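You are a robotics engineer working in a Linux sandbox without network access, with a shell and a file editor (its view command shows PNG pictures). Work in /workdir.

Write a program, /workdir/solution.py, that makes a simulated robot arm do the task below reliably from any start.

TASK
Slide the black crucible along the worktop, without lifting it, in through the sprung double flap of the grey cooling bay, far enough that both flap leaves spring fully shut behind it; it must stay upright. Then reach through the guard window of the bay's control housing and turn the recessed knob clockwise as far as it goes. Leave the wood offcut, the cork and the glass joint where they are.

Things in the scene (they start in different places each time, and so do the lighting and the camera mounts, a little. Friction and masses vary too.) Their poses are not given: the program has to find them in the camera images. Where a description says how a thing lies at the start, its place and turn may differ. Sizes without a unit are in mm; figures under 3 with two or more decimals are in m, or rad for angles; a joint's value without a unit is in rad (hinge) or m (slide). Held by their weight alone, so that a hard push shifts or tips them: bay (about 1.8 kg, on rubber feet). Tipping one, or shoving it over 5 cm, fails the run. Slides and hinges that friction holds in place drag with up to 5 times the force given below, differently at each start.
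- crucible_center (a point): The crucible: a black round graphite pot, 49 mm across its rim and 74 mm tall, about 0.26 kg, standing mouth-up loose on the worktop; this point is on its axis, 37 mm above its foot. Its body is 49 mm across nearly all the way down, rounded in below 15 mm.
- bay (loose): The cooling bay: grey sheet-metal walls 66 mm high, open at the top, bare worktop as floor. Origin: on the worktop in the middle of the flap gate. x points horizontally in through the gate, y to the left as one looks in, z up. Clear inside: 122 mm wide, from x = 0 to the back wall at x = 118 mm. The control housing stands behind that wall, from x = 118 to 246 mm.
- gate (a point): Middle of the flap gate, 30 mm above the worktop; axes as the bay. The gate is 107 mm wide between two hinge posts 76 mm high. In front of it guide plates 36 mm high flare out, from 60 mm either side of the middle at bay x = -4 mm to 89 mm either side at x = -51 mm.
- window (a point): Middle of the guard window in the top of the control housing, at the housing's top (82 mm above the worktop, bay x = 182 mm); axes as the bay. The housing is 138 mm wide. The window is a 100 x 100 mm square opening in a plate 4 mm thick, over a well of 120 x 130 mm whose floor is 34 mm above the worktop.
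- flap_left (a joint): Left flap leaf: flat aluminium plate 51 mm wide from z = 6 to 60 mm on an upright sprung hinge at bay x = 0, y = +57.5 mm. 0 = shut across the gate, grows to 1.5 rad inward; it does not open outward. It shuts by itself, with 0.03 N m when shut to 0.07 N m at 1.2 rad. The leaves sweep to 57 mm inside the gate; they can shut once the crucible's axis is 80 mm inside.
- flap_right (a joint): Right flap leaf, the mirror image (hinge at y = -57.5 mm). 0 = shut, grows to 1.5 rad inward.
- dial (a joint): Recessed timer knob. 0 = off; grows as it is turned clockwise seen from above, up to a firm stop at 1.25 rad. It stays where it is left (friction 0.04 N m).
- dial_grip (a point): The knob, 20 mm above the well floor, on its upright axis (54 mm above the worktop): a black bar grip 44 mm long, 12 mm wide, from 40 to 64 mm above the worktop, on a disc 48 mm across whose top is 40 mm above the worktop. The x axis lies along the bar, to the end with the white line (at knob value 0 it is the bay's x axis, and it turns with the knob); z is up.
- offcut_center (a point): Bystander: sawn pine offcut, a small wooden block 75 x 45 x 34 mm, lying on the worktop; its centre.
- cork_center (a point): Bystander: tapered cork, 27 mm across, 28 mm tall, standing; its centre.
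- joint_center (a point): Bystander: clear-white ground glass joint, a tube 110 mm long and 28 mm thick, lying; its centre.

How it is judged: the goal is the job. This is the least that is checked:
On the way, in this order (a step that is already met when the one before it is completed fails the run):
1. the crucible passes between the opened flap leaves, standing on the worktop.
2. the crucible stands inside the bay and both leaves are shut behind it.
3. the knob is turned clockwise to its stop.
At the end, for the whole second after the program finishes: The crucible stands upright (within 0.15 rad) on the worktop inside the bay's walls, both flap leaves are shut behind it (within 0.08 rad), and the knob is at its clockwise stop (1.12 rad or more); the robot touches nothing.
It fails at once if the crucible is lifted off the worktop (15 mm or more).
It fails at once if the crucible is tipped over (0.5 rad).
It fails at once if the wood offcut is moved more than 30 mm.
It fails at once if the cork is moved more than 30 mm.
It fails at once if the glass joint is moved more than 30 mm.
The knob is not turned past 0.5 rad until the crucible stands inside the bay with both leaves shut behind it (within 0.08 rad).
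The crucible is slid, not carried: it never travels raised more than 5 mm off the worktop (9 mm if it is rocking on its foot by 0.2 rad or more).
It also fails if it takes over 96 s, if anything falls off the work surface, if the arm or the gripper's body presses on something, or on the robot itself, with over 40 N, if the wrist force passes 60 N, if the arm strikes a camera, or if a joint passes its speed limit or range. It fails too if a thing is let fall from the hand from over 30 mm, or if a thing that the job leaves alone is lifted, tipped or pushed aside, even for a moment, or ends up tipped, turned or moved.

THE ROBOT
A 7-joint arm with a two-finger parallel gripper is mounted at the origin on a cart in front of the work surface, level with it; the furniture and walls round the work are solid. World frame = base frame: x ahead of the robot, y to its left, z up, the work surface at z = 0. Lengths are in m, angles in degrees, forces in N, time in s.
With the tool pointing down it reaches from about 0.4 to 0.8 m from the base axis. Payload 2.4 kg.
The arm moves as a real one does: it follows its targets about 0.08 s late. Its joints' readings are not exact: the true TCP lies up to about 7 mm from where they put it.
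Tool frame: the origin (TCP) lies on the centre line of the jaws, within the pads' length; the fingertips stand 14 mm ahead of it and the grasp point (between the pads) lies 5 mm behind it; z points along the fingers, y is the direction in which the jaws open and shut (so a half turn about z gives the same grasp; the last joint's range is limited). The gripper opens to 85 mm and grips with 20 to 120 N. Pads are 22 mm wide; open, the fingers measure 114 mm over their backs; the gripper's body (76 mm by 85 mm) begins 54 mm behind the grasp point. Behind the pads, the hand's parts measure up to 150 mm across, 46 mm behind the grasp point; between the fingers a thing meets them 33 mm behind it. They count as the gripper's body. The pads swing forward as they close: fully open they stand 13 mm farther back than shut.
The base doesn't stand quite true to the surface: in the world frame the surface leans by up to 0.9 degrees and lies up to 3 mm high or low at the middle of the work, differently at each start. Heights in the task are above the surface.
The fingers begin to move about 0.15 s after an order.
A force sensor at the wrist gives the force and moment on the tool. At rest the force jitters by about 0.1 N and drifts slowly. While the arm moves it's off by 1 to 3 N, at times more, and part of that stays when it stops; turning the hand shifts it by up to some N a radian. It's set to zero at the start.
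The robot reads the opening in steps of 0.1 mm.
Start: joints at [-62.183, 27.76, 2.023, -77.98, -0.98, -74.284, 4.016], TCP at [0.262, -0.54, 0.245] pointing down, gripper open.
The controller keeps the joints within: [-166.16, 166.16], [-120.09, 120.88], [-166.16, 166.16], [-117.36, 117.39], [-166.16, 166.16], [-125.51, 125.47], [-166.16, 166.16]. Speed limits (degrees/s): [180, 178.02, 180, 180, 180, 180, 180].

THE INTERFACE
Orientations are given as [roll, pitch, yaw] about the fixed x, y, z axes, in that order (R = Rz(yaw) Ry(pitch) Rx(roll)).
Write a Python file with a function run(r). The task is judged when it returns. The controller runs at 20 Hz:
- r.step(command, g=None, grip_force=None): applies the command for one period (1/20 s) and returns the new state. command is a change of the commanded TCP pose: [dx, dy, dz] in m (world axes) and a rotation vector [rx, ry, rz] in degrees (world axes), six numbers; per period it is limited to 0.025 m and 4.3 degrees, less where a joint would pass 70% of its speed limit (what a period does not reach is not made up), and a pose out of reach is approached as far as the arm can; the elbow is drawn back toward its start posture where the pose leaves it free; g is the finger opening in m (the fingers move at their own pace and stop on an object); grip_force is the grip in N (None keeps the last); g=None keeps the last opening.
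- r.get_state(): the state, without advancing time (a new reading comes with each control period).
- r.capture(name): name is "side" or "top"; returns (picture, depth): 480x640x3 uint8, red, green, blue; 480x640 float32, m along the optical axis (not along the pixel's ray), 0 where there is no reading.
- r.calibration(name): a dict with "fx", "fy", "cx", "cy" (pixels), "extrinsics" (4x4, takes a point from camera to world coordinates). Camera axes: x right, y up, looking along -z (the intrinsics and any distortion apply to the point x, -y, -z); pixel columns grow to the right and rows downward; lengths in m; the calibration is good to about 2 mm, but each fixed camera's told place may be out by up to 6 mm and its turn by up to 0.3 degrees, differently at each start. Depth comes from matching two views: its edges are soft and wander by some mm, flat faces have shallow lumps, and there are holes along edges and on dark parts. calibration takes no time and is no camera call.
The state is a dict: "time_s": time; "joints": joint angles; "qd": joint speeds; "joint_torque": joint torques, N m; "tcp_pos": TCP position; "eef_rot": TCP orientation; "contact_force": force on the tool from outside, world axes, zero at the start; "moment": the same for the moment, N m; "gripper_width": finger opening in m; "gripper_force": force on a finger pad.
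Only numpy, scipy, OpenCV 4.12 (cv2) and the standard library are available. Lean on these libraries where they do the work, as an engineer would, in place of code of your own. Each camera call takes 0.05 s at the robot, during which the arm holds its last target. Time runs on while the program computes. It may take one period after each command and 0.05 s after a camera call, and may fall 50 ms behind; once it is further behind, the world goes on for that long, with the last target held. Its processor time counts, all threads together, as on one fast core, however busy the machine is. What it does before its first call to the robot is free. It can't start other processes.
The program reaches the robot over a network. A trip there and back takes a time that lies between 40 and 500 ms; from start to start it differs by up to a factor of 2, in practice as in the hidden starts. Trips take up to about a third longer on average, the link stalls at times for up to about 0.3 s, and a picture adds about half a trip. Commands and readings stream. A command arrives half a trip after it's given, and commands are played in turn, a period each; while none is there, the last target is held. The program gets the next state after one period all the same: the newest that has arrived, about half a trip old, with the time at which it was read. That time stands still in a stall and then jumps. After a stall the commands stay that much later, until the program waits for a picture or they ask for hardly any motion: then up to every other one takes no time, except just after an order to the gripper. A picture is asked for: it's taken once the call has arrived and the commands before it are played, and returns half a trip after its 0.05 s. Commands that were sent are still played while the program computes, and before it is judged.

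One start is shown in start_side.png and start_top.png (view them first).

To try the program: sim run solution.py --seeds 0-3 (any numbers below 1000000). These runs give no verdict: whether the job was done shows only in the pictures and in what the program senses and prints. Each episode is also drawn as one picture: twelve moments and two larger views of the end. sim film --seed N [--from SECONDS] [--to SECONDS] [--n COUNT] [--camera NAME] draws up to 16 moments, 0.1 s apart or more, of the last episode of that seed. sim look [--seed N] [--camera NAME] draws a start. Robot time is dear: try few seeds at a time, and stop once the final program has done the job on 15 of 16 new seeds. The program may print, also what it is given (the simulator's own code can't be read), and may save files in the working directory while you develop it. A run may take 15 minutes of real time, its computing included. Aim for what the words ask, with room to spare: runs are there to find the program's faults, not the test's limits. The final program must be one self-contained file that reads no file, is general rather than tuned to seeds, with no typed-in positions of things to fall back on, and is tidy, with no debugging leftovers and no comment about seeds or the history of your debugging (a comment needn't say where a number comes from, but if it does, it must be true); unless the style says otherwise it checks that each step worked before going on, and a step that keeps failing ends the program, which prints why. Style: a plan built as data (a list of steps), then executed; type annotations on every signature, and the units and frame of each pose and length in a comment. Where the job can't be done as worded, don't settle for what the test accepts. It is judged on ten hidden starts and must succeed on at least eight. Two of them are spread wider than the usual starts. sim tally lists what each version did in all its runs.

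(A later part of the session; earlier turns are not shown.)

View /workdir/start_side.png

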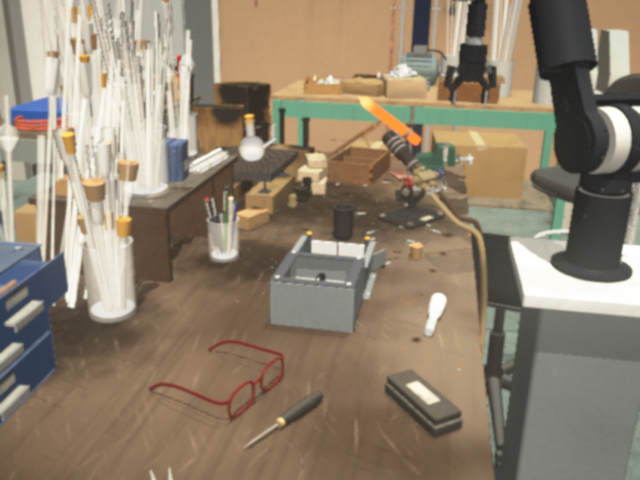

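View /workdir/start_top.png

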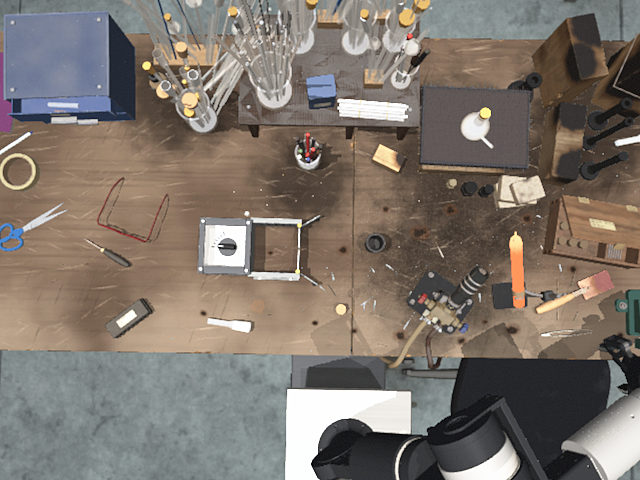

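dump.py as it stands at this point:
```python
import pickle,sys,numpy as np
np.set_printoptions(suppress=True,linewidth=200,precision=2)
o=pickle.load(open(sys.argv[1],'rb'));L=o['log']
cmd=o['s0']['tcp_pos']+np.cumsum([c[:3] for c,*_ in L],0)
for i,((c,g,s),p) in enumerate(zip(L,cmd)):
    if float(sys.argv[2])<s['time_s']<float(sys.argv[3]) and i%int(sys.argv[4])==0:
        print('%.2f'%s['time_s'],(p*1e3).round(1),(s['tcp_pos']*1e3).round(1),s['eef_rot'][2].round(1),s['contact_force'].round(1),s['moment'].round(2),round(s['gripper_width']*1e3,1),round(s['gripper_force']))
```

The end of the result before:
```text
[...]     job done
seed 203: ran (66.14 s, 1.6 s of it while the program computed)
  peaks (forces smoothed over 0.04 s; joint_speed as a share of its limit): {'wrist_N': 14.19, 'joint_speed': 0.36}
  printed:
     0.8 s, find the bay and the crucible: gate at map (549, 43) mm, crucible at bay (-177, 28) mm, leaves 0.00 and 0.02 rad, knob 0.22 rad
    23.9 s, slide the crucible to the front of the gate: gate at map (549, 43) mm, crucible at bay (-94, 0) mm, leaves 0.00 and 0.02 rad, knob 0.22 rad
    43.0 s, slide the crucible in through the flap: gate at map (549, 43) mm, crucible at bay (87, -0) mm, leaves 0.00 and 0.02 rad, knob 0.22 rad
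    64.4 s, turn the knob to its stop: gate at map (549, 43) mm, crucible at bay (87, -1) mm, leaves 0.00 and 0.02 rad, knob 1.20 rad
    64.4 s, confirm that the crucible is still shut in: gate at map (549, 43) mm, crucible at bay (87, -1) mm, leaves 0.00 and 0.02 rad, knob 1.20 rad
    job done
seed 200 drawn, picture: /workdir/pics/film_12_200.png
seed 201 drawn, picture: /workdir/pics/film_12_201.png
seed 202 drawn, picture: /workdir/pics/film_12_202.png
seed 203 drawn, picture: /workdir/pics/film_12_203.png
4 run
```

```bash
cd /workdir; sim film --seed 200 --from 29 --to 37 --n 8 --camera side; sim film --seed 20 --from 9.5 --to 20.5 --n 12 --camera side; python3 -c "
import cv2,numpy as np
ims=[cv2.imread(f'pics/film_12_{s}.png') for s in range(200,204)]
cv2.imwrite('m.png',np.vstack([np.hstack([i[675:] for i in ims[k:k+1]]) for k in range(4)]))"; python3 dump.py data/r1799215037.87.pkl 10 21 4; ls pics/part*
```

View /workdir/m.png

```text
picture: /workdir/pics/part_1_200.png
picture: /workdir/pics/part_2_20.png
10.03 [608.7 -81.4  49. ] [608.1 -81.7  49. ] 90.7 [ 0.1 -2.4  0.1] [-0.03 -0.   -0.05] 85.0 0
10.23 [608.7 -81.4  49. ] [608.7 -81.8  49.3] 90.7 [ 0.1 -2.4 -0.1] [-0.02  0.   -0.06] 85.0 0
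10.43 [608.7 -81.4  49. ] [608.8 -81.8  49.3] 90.7 [ 0.1 -2.3  0. ] [-0.03  0.01 -0.05] 85.0 0
10.63 [608.7 -81.4  49. ] [608.9 -81.8  49.3] 90.7 [ 0.1 -2.3 -0. ] [-0.03 -0.01 -0.05] 85.0 0
10.82 [608.7 -81.4  49. ] [609.  -81.8  49.4] 90.7 [ 0.1 -2.4 -0.1] [-0.04  0.01 -0.05] 85.0 0
11.03 [608.7 -81.4  49. ] [608.9 -81.8  49.4] 90.7 [ 0.1 -2.4 -0.1] [-0.    0.02 -0.04] 80.6 0
11.23 [608.7 -81.4  49. ] [608.9 -81.8  49.4] 90.7 [-0.1 -2.3 -0.1] [-0.01  0.01 -0.05] 70.6 0
11.43 [608.7 -81.4  49. ] [608.8 -81.8  49.4] 90.7 [-0.  -2.5  0. ] [-0.03  0.01 -0.05] 60.6 0
11.63 [608.7 -81.4  49. ] [608.8 -81.8  49.4] 90.7 [ 0.1 -2.3 -0.1] [-0.03  0.   -0.06] 50.6 0
11.83 [608.7 -81.4  49. ] [608.8 -81.8  49.7] 90.7 [-0.4 -2.2  2.1] [ 0.02  0.09 -0.05] 46.0 40
12.03 [608.7 -81.4  49. ] [608.8 -81.8  49.7] 90.7 [-0.1 -2.2  3.9] [ 0.03  0.03 -0.05] 46.0 40
12.23 [608.4 -80.8  49. ] [608.8 -81.8  49.7] 90.7 [-0.7 -2.1  5.3] [ 0.09  0.15 -0.06] 46.0 40
12.43 [607.2 -78.3  48.9] [608.8 -81.8  49.7] 90.7 [-0.8 -2.   5.4] [ 0.08  0.17 -0.04] 46.0 40
12.61 [605.1 -74.   48.9] [608.8 -81.7  49.7] 90.7 [-0.9 -3.   3.9] [-0.11  0.2  -0.04] 46.0 40
12.82 [602.3 -68.3  48.8] [608.8 -80.1  49.7] 90.7 [ 0.6 -4.6  8.8] [-0.34 -0.03 -0.05] 46.0 40
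13.03 [599.1 -61.6  48.8] [606.9 -75.5  49.6] 90.7 [ 1.  -4.2  8.9] [-0.29 -0.12 -0.06] 46.0 40
13.22 [595.4 -54.1  48.8] [604.3 -70.   49.6] 90.7 [ 0.9 -4.7  8.6] [-0.28 -0.13 -0.05] 46.0 40
13.43 [591.6 -46.2  48.7] [600.8 -62.9  49.5] 90.7 [ 1.  -5.   8.6] [-0.29 -0.14 -0.05] 46.0 40
13.61 [587.7 -38.2  48.7] [597.6 -56.3  49.4] 90.7 [ 0.9 -4.5  8.1] [-0.29 -0.11 -0.06] 46.0 40
13.81 [583.9 -30.3  48.6] [593.7 -48.3  49.3] 90.7 [ 1.2 -4.2  7.5] [-0.28 -0.11 -0.04] 46.0 40
14.03 [580.3 -23.   48.6] [589.3 -39.2  49.2] 90.7 [ 1.1 -4.2  6.9] [-0.28 -0.11 -0.06] 46.0 40
14.23 [577.2 -16.5  48.5] [585.5 -31.3  49.1] 90.7 [ 0.5 -4.2  7.3] [-0.28 -0.09 -0.05] 46.0 40
14.43 [574.6 -11.2  48.5] [582.  -24.2  49. ] 90.7 [ 1.2 -4.   7.2] [-0.26 -0.09 -0.06] 46.0 40
14.62 [572.7  -7.3  48.5] [579.  -18.   48.9] 90.7 [ 0.8 -4.3  6.7] [-0.26 -0.11 -0.06] 46.0 40
14.83 [571.7  -5.2  48.5] [576.1 -12.1  48.8] 90.7 [ 0.7 -3.9  7.1] [-0.26 -0.12 -0.05] 46.0 40
15.03 [571.6  -4.9  48.5] [574.2  -8.2  48.8] 90.7 [ 0.9 -3.9  6.5] [-0.25 -0.1  -0.06] 46.0 40
15.23 [571.6  -4.9  48.5] [573.2  -6.1  48.8] 90.7 [ 0.9 -4.1  6.3] [-0.25 -0.1  -0.05] 46.0 40
15.43 [571.6  -4.9  48.5] [573.   -5.8  48.8] 90.7 [ 1.2 -3.9  5.1] [-0.22 -0.11 -0.06] 46.0 40
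15.62 [571.6  -4.9  48.5] [572.8  -5.6  48.7] 90.7 [ 1.2 -3.7  5.7] [-0.19 -0.23 -0.05] 46.0 40
15.82 [571.6  -4.9  48.5] [572.   -5.   48.4] 90.7 [ 0.5 -2.  -0.1] [-0.03 -0.01 -0.04] 54.3 0
16.03 [571.6  -4.9  48.5] [571.6  -4.9  48.2] 90.7 [ 0.2 -2.4  0. ] [-0.02  0.01 -0.05] 83.1 0
16.23 [571.6  -4.9  48.5] [571.3  -5.2  48.3] 90.7 [ 0.2 -2.3 -0.2] [-0.02 -0.01 -0.05] 85.0 0
16.43 [571.6  -4.9  48.5] [570.8  -5.2  48.5] 89.5 [ 0.2 -2.3  0.1] [-0.04  0.01 -0.04] 85.0 0
16.63 [571.6  -4.9  48.5] [571.5  -5.3  49.8] 83.2 [ 0.5 -2.  -0.1] [-0.01 -0.   -0.04] 85.0 0
16.83 [571.6  -4.9  48.5] [571.4  -5.2  49.8] 72.3 [-0.3 -2.2 -0.3] [-0.03 -0.02 -0.04] 85.0 0
17.03 [571.6  -4.9  48.5] [571.4  -5.2  49.7] 58.5 [-0.3 -1.5  0.5] [-0.02  0.03 -0.02] 85.0 0
17.22 [571.6  -4.9  48.5] [571.4  -5.2  49.7] 44.5 [-0.3 -1.9  0.5] [-0.03  0.01 -0.04] 85.0 0
17.43 [571.6  -4.9  48.5] [571.4  -5.2  49.7] 28.9 [-0.8 -2.1  0.1] [-0.    0.01 -0.05] 85.0 0
17.62 [571.6  -4.9  48.5] [571.4  -5.2  49.7] 15.7 [-0.5 -1.6  0.2] [-0.01  0.01  0.  ] 85.0 0
17.82 [571.6  -4.9  48.5] [571.4  -5.2  49.6] 6.2 [-0.8 -1.2 -0.1] [-0.02  0.02 -0.  ] 85.0 0
18.03 [571.6  -4.9  48.5] [571.4  -5.3  49.5] 0.9 [-0.9 -0.9 -0. ] [-0.    0.02 -0.02] 85.0 0
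18.23 [571.6  -4.9  48.5] [571.9  -4.6  49. ] 0.7 [-1.  -0.8  0. ] [-0.01  0.02  0.  ] 85.0 0
18.43 [571.6  -4.9  48.5] [571.7  -5.2  48.9] 0.7 [-0.9 -0.9 -0.1] [-0.04  0.01  0.01] 85.0 0
18.63 [571.6  -4.9  48.5] [571.7  -5.3  48.9] 0.7 [-0.9 -0.9 -0. ] [-0.01  0.02 -0.02] 85.0 0
18.83 [571.6  -4.9  48.5] [571.7  -5.3  48.9] 0.7 [-0.8 -0.8 -0.2] [-0.01  0.01 -0.01] 80.6 0
19.03 [571.6  -4.9  48.5] [571.8  -5.   48.9] 0.7 [-0.5 -0.6  0.3] [ 0.03 -0.02 -0.  ] 70.6 0
19.23 [571.6  -4.9  48.5] [571.7  -5.1  48.9] 0.7 [-0.3 -0.6  0.3] [ 0.02 -0.01  0.  ] 60.6 0
19.43 [571.6  -4.9  48.5] [571.7  -5.2  48.9] 0.7 [-0.5 -0.5  0.4] [ 0.01  0.   -0.  ] 50.6 0
19.61 [571.6  -4.9  48.5] [571.8  -5.4  49.1] 0.7 [-1.2 -0.1  3.2] [ 0.07  0.09 -0.01] 47.3 41
19.83 [571.6  -4.9  48.5] [571.8  -5.4  49.1] 0.7 [-1.4 -0.4  4.2] [ 0.02  0.11 -0.01] 47.3 41
20.02 [571.6  -4.9  48.5] [571.8  -5.4  49.1] 0.7 [-1.5 -0.3  5.2] [-0.01  0.12 -0.02] 47.3 41
20.23 [571.6  -4.9  48.5] [571.6  -5.3  48.7] 0.7 [-0.7 -0.8 -0.2] [-0.01  0.01  0.  ] 55.5 0
20.43 [571.6  -4.9  48.5] [571.5  -5.3  48.5] 0.7 [-1.  -0.8  0.1] [-0.02  0.01 -0.01] 83.9 0
20.62 [571.6  -4.9  62.7] [571.6  -5.3  48.8] 0.7 [-0.8 -0.9 -0. ] [-0.01 -0.   -0.02] 85.0 0
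20.83 [571.6  -4.9  99.6] [571.   -5.3  52.3] 0.7 [-0.9 -1.  -0.7] [-0. -0. -0.] 85.0 0
pics/part_0_0.png
pics/part_1_200.png
pics/part_2_20.png
```

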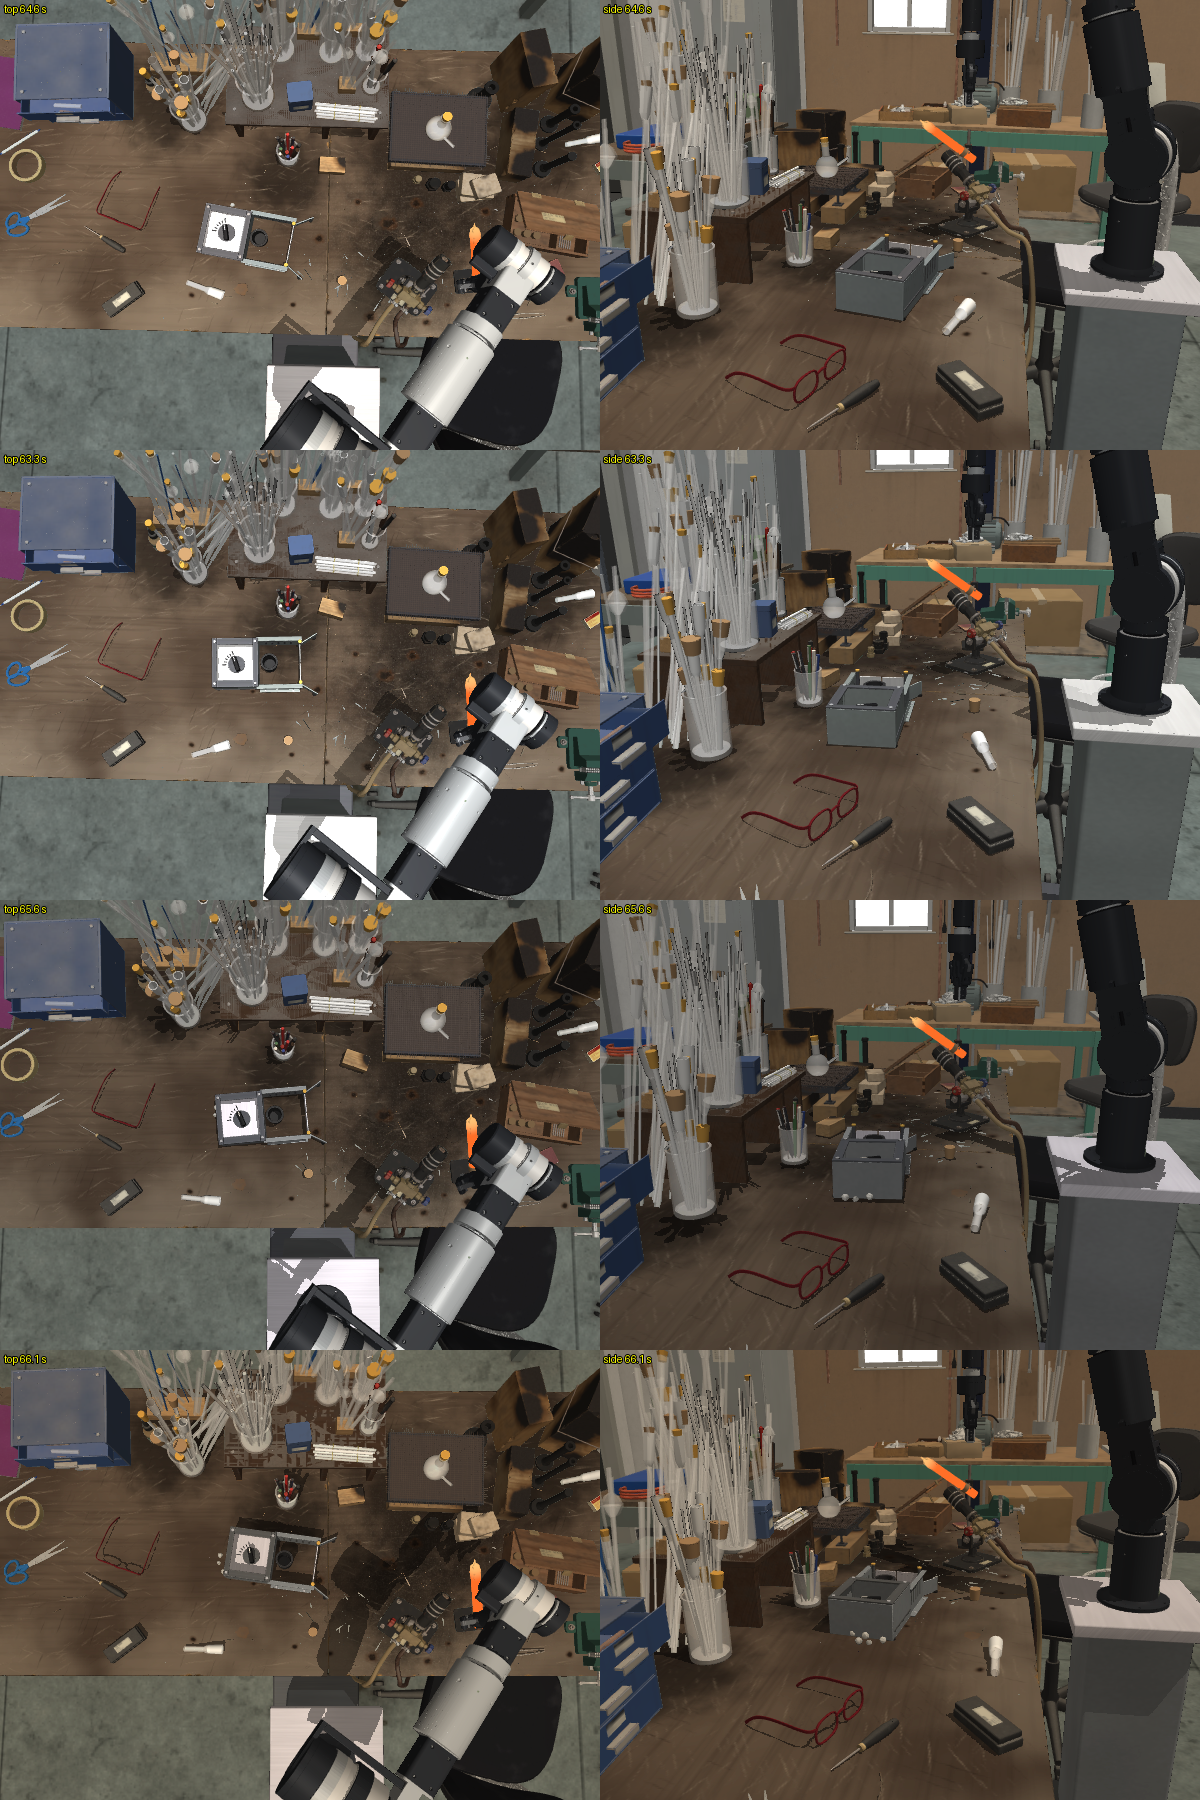

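View /workdir/pics/part_1_200.png

View /workdir/pics/part_2_20.png

```bash
cd /workdir; sed -n '/^# -* job/,$p' solution.py
```

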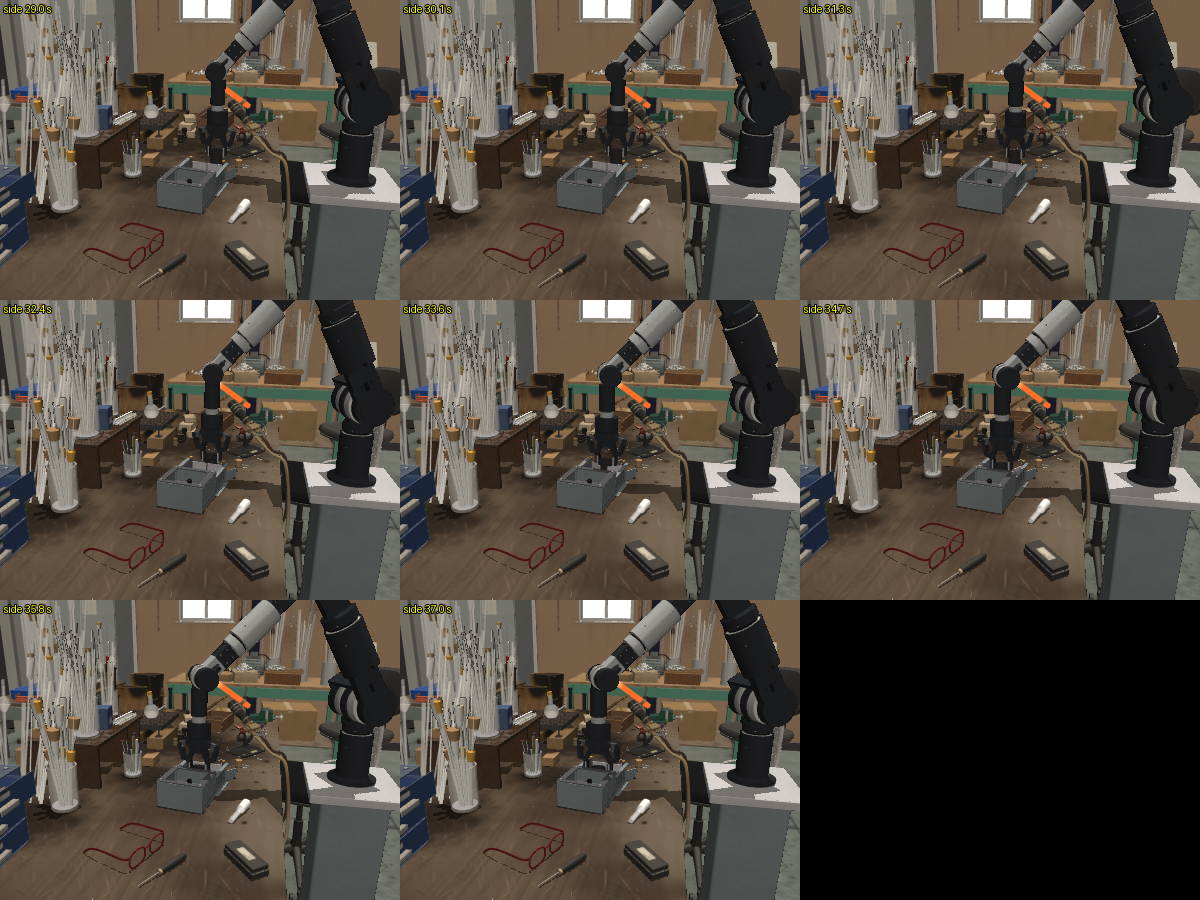

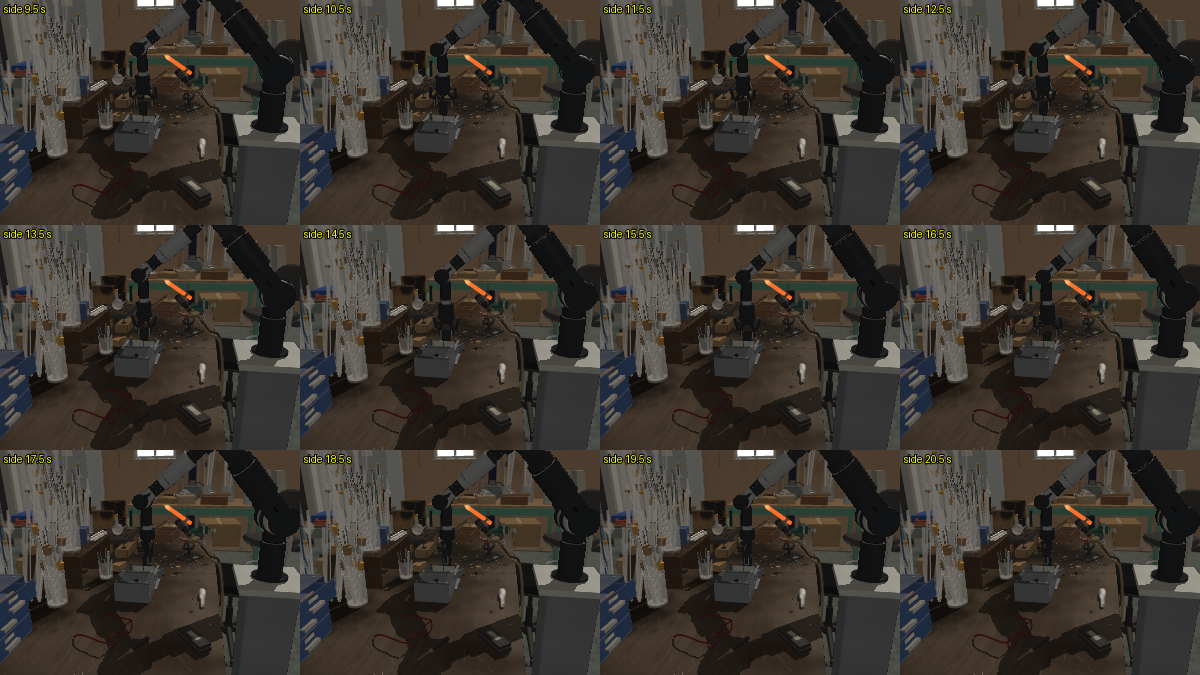

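```text
# ---------------------------------------------------------------------------- job

# Heights of the TCP (m, robot z). The fingertips are up to 0.014 m lower.
TRANSIT_Z = 0.34        # over the bench clutter
FAR_TRANSIT_Z = 0.22    # far from the base, where TRANSIT_Z is hard to reach
HOVER_Z = 0.115         # over the crucible and the housing
LOW_GRIP_Z = 0.049      # low on the crucible, so that a finger shifts it and does not tip it
HIGH_GRIP_Z = 0.061     # high enough for the knuckles to pass over the hinge posts
DISC_TOUCH_Z = 0.054    # fingertips on the knob's disc
HEIGHT_ERROR = 0.014    # m, how far the robot's z may be from the height above the worktop
LOOKOUT = np.array([0.40, -0.30, TRANSIT_Z])    # m, robot: the arm is out of the camera's way

# Places of the crucible's axis (m, bay xy).
FORECOURT = np.array([-0.19, 0.0])      # it is sought within FORECOURT_RADIUS of this
FORECOURT_RADIUS = 0.15
STAGING = np.array([-0.095, 0.0])       # the open hand can turn here
BERTH = np.array([0.086, 0.0])          # clear of the leaves and of the back wall
INSIDE_X = 0.080

FULL_OPENING = 0.085    # m
BAY_OPENING = 0.068     # m, the fingers stay clear of the bay's walls
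KNOB_OPENING = 0.030    # m, the fingertips stay over the knob's disc
CRUCIBLE_GRIP = 40.0    # N
KNOB_GRIP = 25.0        # N
LEAF_SHUT = 0.08        # rad
KNOB_AT_STOP = 1.12     # rad
TIME_LIMIT = 96.0       # s


class Job:
    """What is known about the scene, and the actions and checks that the plan is made of."""

    def __init__(self, robot: Any) -> None:
        self.robot = robot
        self.arm = Arm(robot)
        self.view: View | None = None
        self.bay: Bay | None = None
        self.knob: Array | None = None          # m, map xy
        self.crucible: Array | None = None      # m, map xy
        self.knob_value = 0.0                   # rad
        self.shift = np.zeros(2)                # m, robot xy minus map xy
        self.opening = FULL_OPENING             # m, how far the fingers may open where they are

    # Seeing

    def capture(self) -> None:
        frames = [self.robot.capture("top") for _ in range(2)]
        worktop = None if self.view is None else self.view.worktop
        self.view = View(frames, self.robot.calibration("top"), worktop)
        self.arm.hold(PERIOD)

    def survey(self) -> None:
        """Find the bay, the knob and the crucible with no earlier knowledge."""
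        self.capture()
        self.bay, self.knob = refine_bay(self.view, search_bay(self.view))
        self.crucible = find_crucible(self.view, self.bay.to_map(FORECOURT), FORECOURT_RADIUS)

    def look_again(self) -> None:
        """Take the hand out of the way and find everything afresh."""
        self.rise()
        self.arm.glide(LOOKOUT)
        self.capture()
        try:
            self.bay, self.knob = refine_bay(self.view, self.bay)
        except StepFailed:
            self.bay, self.knob = refine_bay(self.view, search_bay(self.view))
        try:
            self.crucible = find_crucible(self.view, self.crucible, 0.05)
        except StepFailed:
            self.crucible = find_crucible(self.view, self.bay.to_map(FORECOURT), FORECOURT_RADIUS)

    def read_knob(self) -> None:
        self.knob_value = knob_angle(self.view, self.bay, self.knob)

    def measure_shift(self) -> None:
        """Compare where the hand has just let go of the crucible with where it is seen."""
        released_at = self.arm.state["tcp_pos"][:2]
        self.look_again()
        shift = released_at - self.crucible
        require(np.linalg.norm(shift) < 0.03, "the crucible is not where the hand left it")
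        self.shift = shift

    # Moving

    def over(self, point: Array, z: float) -> Array:
        """TCP position (m, robot) at robot z (m) over a map xy point (m)."""
        return np.append(point + self.shift, z)

    def hand_yaw(self) -> float:
        """Yaw (rad) that sets the jaws across the bay and leaves the wrist room to turn."""
        return np.pi / 2 + wrapped(self.bay.yaw - np.pi / 2, np.pi)

    @staticmethod
    def aloft(point: Array) -> Array:
        """TCP position (m, robot) at travelling height over a robot xy point (m)."""
        z = np.interp(np.linalg.norm(point), [0.6, 0.7], [TRANSIT_Z, FAR_TRANSIT_Z])
        return np.append(point, z)

    def rise(self) -> None:
        aloft = self.aloft(self.arm.position[:2])
        if self.arm.position[2] < aloft[2] - 0.001:
            self.arm.glide(aloft, speed=0.25)

    def lower_onto(self, point: Array, z: float, yaw: float, opening: float) -> None:
        """Bring the hand, at yaw (rad) and opening (m), down to robot z (m) at map xy point (m)."""
        self.opening = opening
        self.arm.order_fingers(opening)
        self.rise()
        self.arm.glide(self.aloft(point + self.shift), yaw)
        self.arm.move(self.over(point, HOVER_Z))
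        self.arm.tare()
        self.arm.move(self.over(point, z), speed=0.04, force_limit=10.0)

    def release(self) -> None:
        self.arm.open_fingers(self.opening)

    def recover(self) -> None:
        """After a failure: let go, get clear and see how things stand."""
        if self.arm.position[2] < HOVER_Z + HEIGHT_ERROR:
            self.release()
        if self.crucible is not None:
            self.look_again()

    # The crucible

    def pinch_crucible(self) -> None:
        self.arm.grip(2 * CRUCIBLE_RADIUS, CRUCIBLE_GRIP, "the crucible")

    def grasp_crucible(self, z: float, opening: float) -> None:
        """Grip it at robot z (m), coming down with opening (m), and lean on the worktop."""
        self.lower_onto(self.crucible, z, self.hand_yaw(), opening)
        self.pinch_crucible()
        self.arm.press_down()

    def slide_crucible(self, place: Array) -> None:
        """Slide the held crucible to place (m, bay xy), by way of the gate's middle line."""
        x = self.bay.from_map(self.crucible)[0]
        route = [np.array([x, place[1]]), place] if x < 0 < place[0] else [place]
        try:
            for point in route:
                self.arm.slide(self.bay.to_map(point) + self.shift, self.view.worktop[:2])
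        finally:
            self.crucible = self.arm.position[:2] - self.shift

    def centre_crucible(self) -> None:
        """A crosswise pinch centres it under the TCP in the direction the first grip left free."""
        self.arm.move(self.arm.position, self.hand_yaw() - np.pi / 2)
        self.pinch_crucible()

    # The knob

    def grasp_knob(self) -> None:
        """Reach in, feel for the disc, and grip the bar just above it."""
        self.lower_onto(self.knob, DISC_TOUCH_Z + HEIGHT_ERROR,
                        self.hand_yaw() - self.knob_value, KNOB_OPENING)
        contact = self.arm.touch_down(DISC_TOUCH_Z - HEIGHT_ERROR - 0.004)
        self.arm.move(contact + [0.0, 0.0, 0.006])
        self.arm.grip(2 * BAR_HALF_SIZE[1], KNOB_GRIP, "the knob's bar")

    def turn_knob(self) -> None:
        self.arm.twist_to_stop(KNOB_STOP - self.knob_value)

    # Checks

    def check_way_clear(self) -> None:
        height = max(highest_on_path(self.view, self.crucible, self.bay.to_map(place))
                     for place in (STAGING, STAGING / 2))
        require(height < 0.015, "something lies between the crucible and the gate")

    def check_staged(self) -> None:
        miss = np.linalg.norm(self.bay.from_map(self.crucible) - STAGING)
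        require(miss < 0.03, f"the crucible is {miss * 1000:.0f} mm off its place at the gate")

    def check_shut_in(self) -> None:
        x, y = self.bay.from_map(self.crucible)
        require(INSIDE_X <= x < BACK_WALL_X and abs(y) < BAY_HALF_WIDTH,
                f"the crucible is not well inside the bay (x {x * 1000:.0f}, y {y * 1000:.0f} mm)")
        leaves = leaf_angles(self.view, self.bay)
        require(leaves.max() < LEAF_SHUT,
                f"the leaves are not shut ({leaves[0]:.2f} and {leaves[1]:.2f} rad)")

    def check_knob_at_stop(self) -> None:
        require(self.knob_value > KNOB_AT_STOP,
                f"the knob is seen at only {self.knob_value:.2f} rad")

    def summary(self) -> str:
        x, y = self.bay.from_map(self.crucible) * 1000
        gate_x, gate_y = self.bay.origin * 1000
        left, right = leaf_angles(self.view, self.bay)
        return (f"gate at map ({gate_x:.0f}, {gate_y:.0f}) mm, crucible at bay ({x:.0f}, {y:.0f}) "
                f"mm, leaves {left:.2f} and {right:.2f} rad, knob {self.knob_value:.2f} rad")


# ---------------------------------------------------------------------------- plan

@dataclass(frozen=True)
class Step:
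    """Actions done in turn, then checks; any of them may raise StepFailed."""
    name: str
    actions: list[Callable[[], None]]
    checks: list[Callable[[], None]]
    duration: float     # s, a generous estimate for one attempt
    attempts: int = 3


def build_plan(job: Job) -> list[Step]:
    return [
        Step("find the bay and the crucible",
             actions=[job.survey, job.read_knob],
             checks=[job.check_way_clear], duration=4.0),
        Step("slide the crucible to the front of the gate",
             actions=[partial(job.grasp_crucible, LOW_GRIP_Z, FULL_OPENING),
                      partial(job.slide_crucible, STAGING), job.release,
                      job.centre_crucible, job.release, job.measure_shift],
             checks=[job.check_staged], duration=25.0),
        Step("slide the crucible in through the flap",
             actions=[partial(job.grasp_crucible, HIGH_GRIP_Z, BAY_OPENING),
                      partial(job.slide_crucible, BERTH), job.release, job.measure_shift],
             checks=[job.check_shut_in], duration=22.0),
        Step("turn the knob to its stop",
             actions=[job.read_knob, job.grasp_knob, job.turn_knob, job.release,
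                      job.look_again, job.read_knob],
             checks=[job.check_knob_at_stop], duration=25.0),
        Step("confirm that the crucible is still shut in",
             actions=[], checks=[job.check_shut_in], duration=2.0),
    ]


def execute(step: Step, job: Job) -> bool:
    """Try a step until it works or attempts or time run out; the hand is left clear."""
    for attempt in range(1, step.attempts + 1):
        try:
            for call in step.actions + step.checks:
                call()
        except StepFailed as failure:
            print(f"attempt {attempt} to {step.name} failed: {failure}")
        else:
            print(f"{job.arm.state['time_s']:4.1f} s, {step.name}: {job.summary()}")
            return True
        try:
            job.recover()
        except StepFailed as failure:
            print(f"could not recover: {failure}")
        if job.arm.state["time_s"] + step.duration > TIME_LIMIT:
            print("no time for another attempt")
            break
    return False


def run(r: Any) -> None:
    job = Job(r)
    for step in build_plan(job):
        if not execute(step, job):
            print(f"stopped: unable to {step.name}")
            return
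    print("job done")
```

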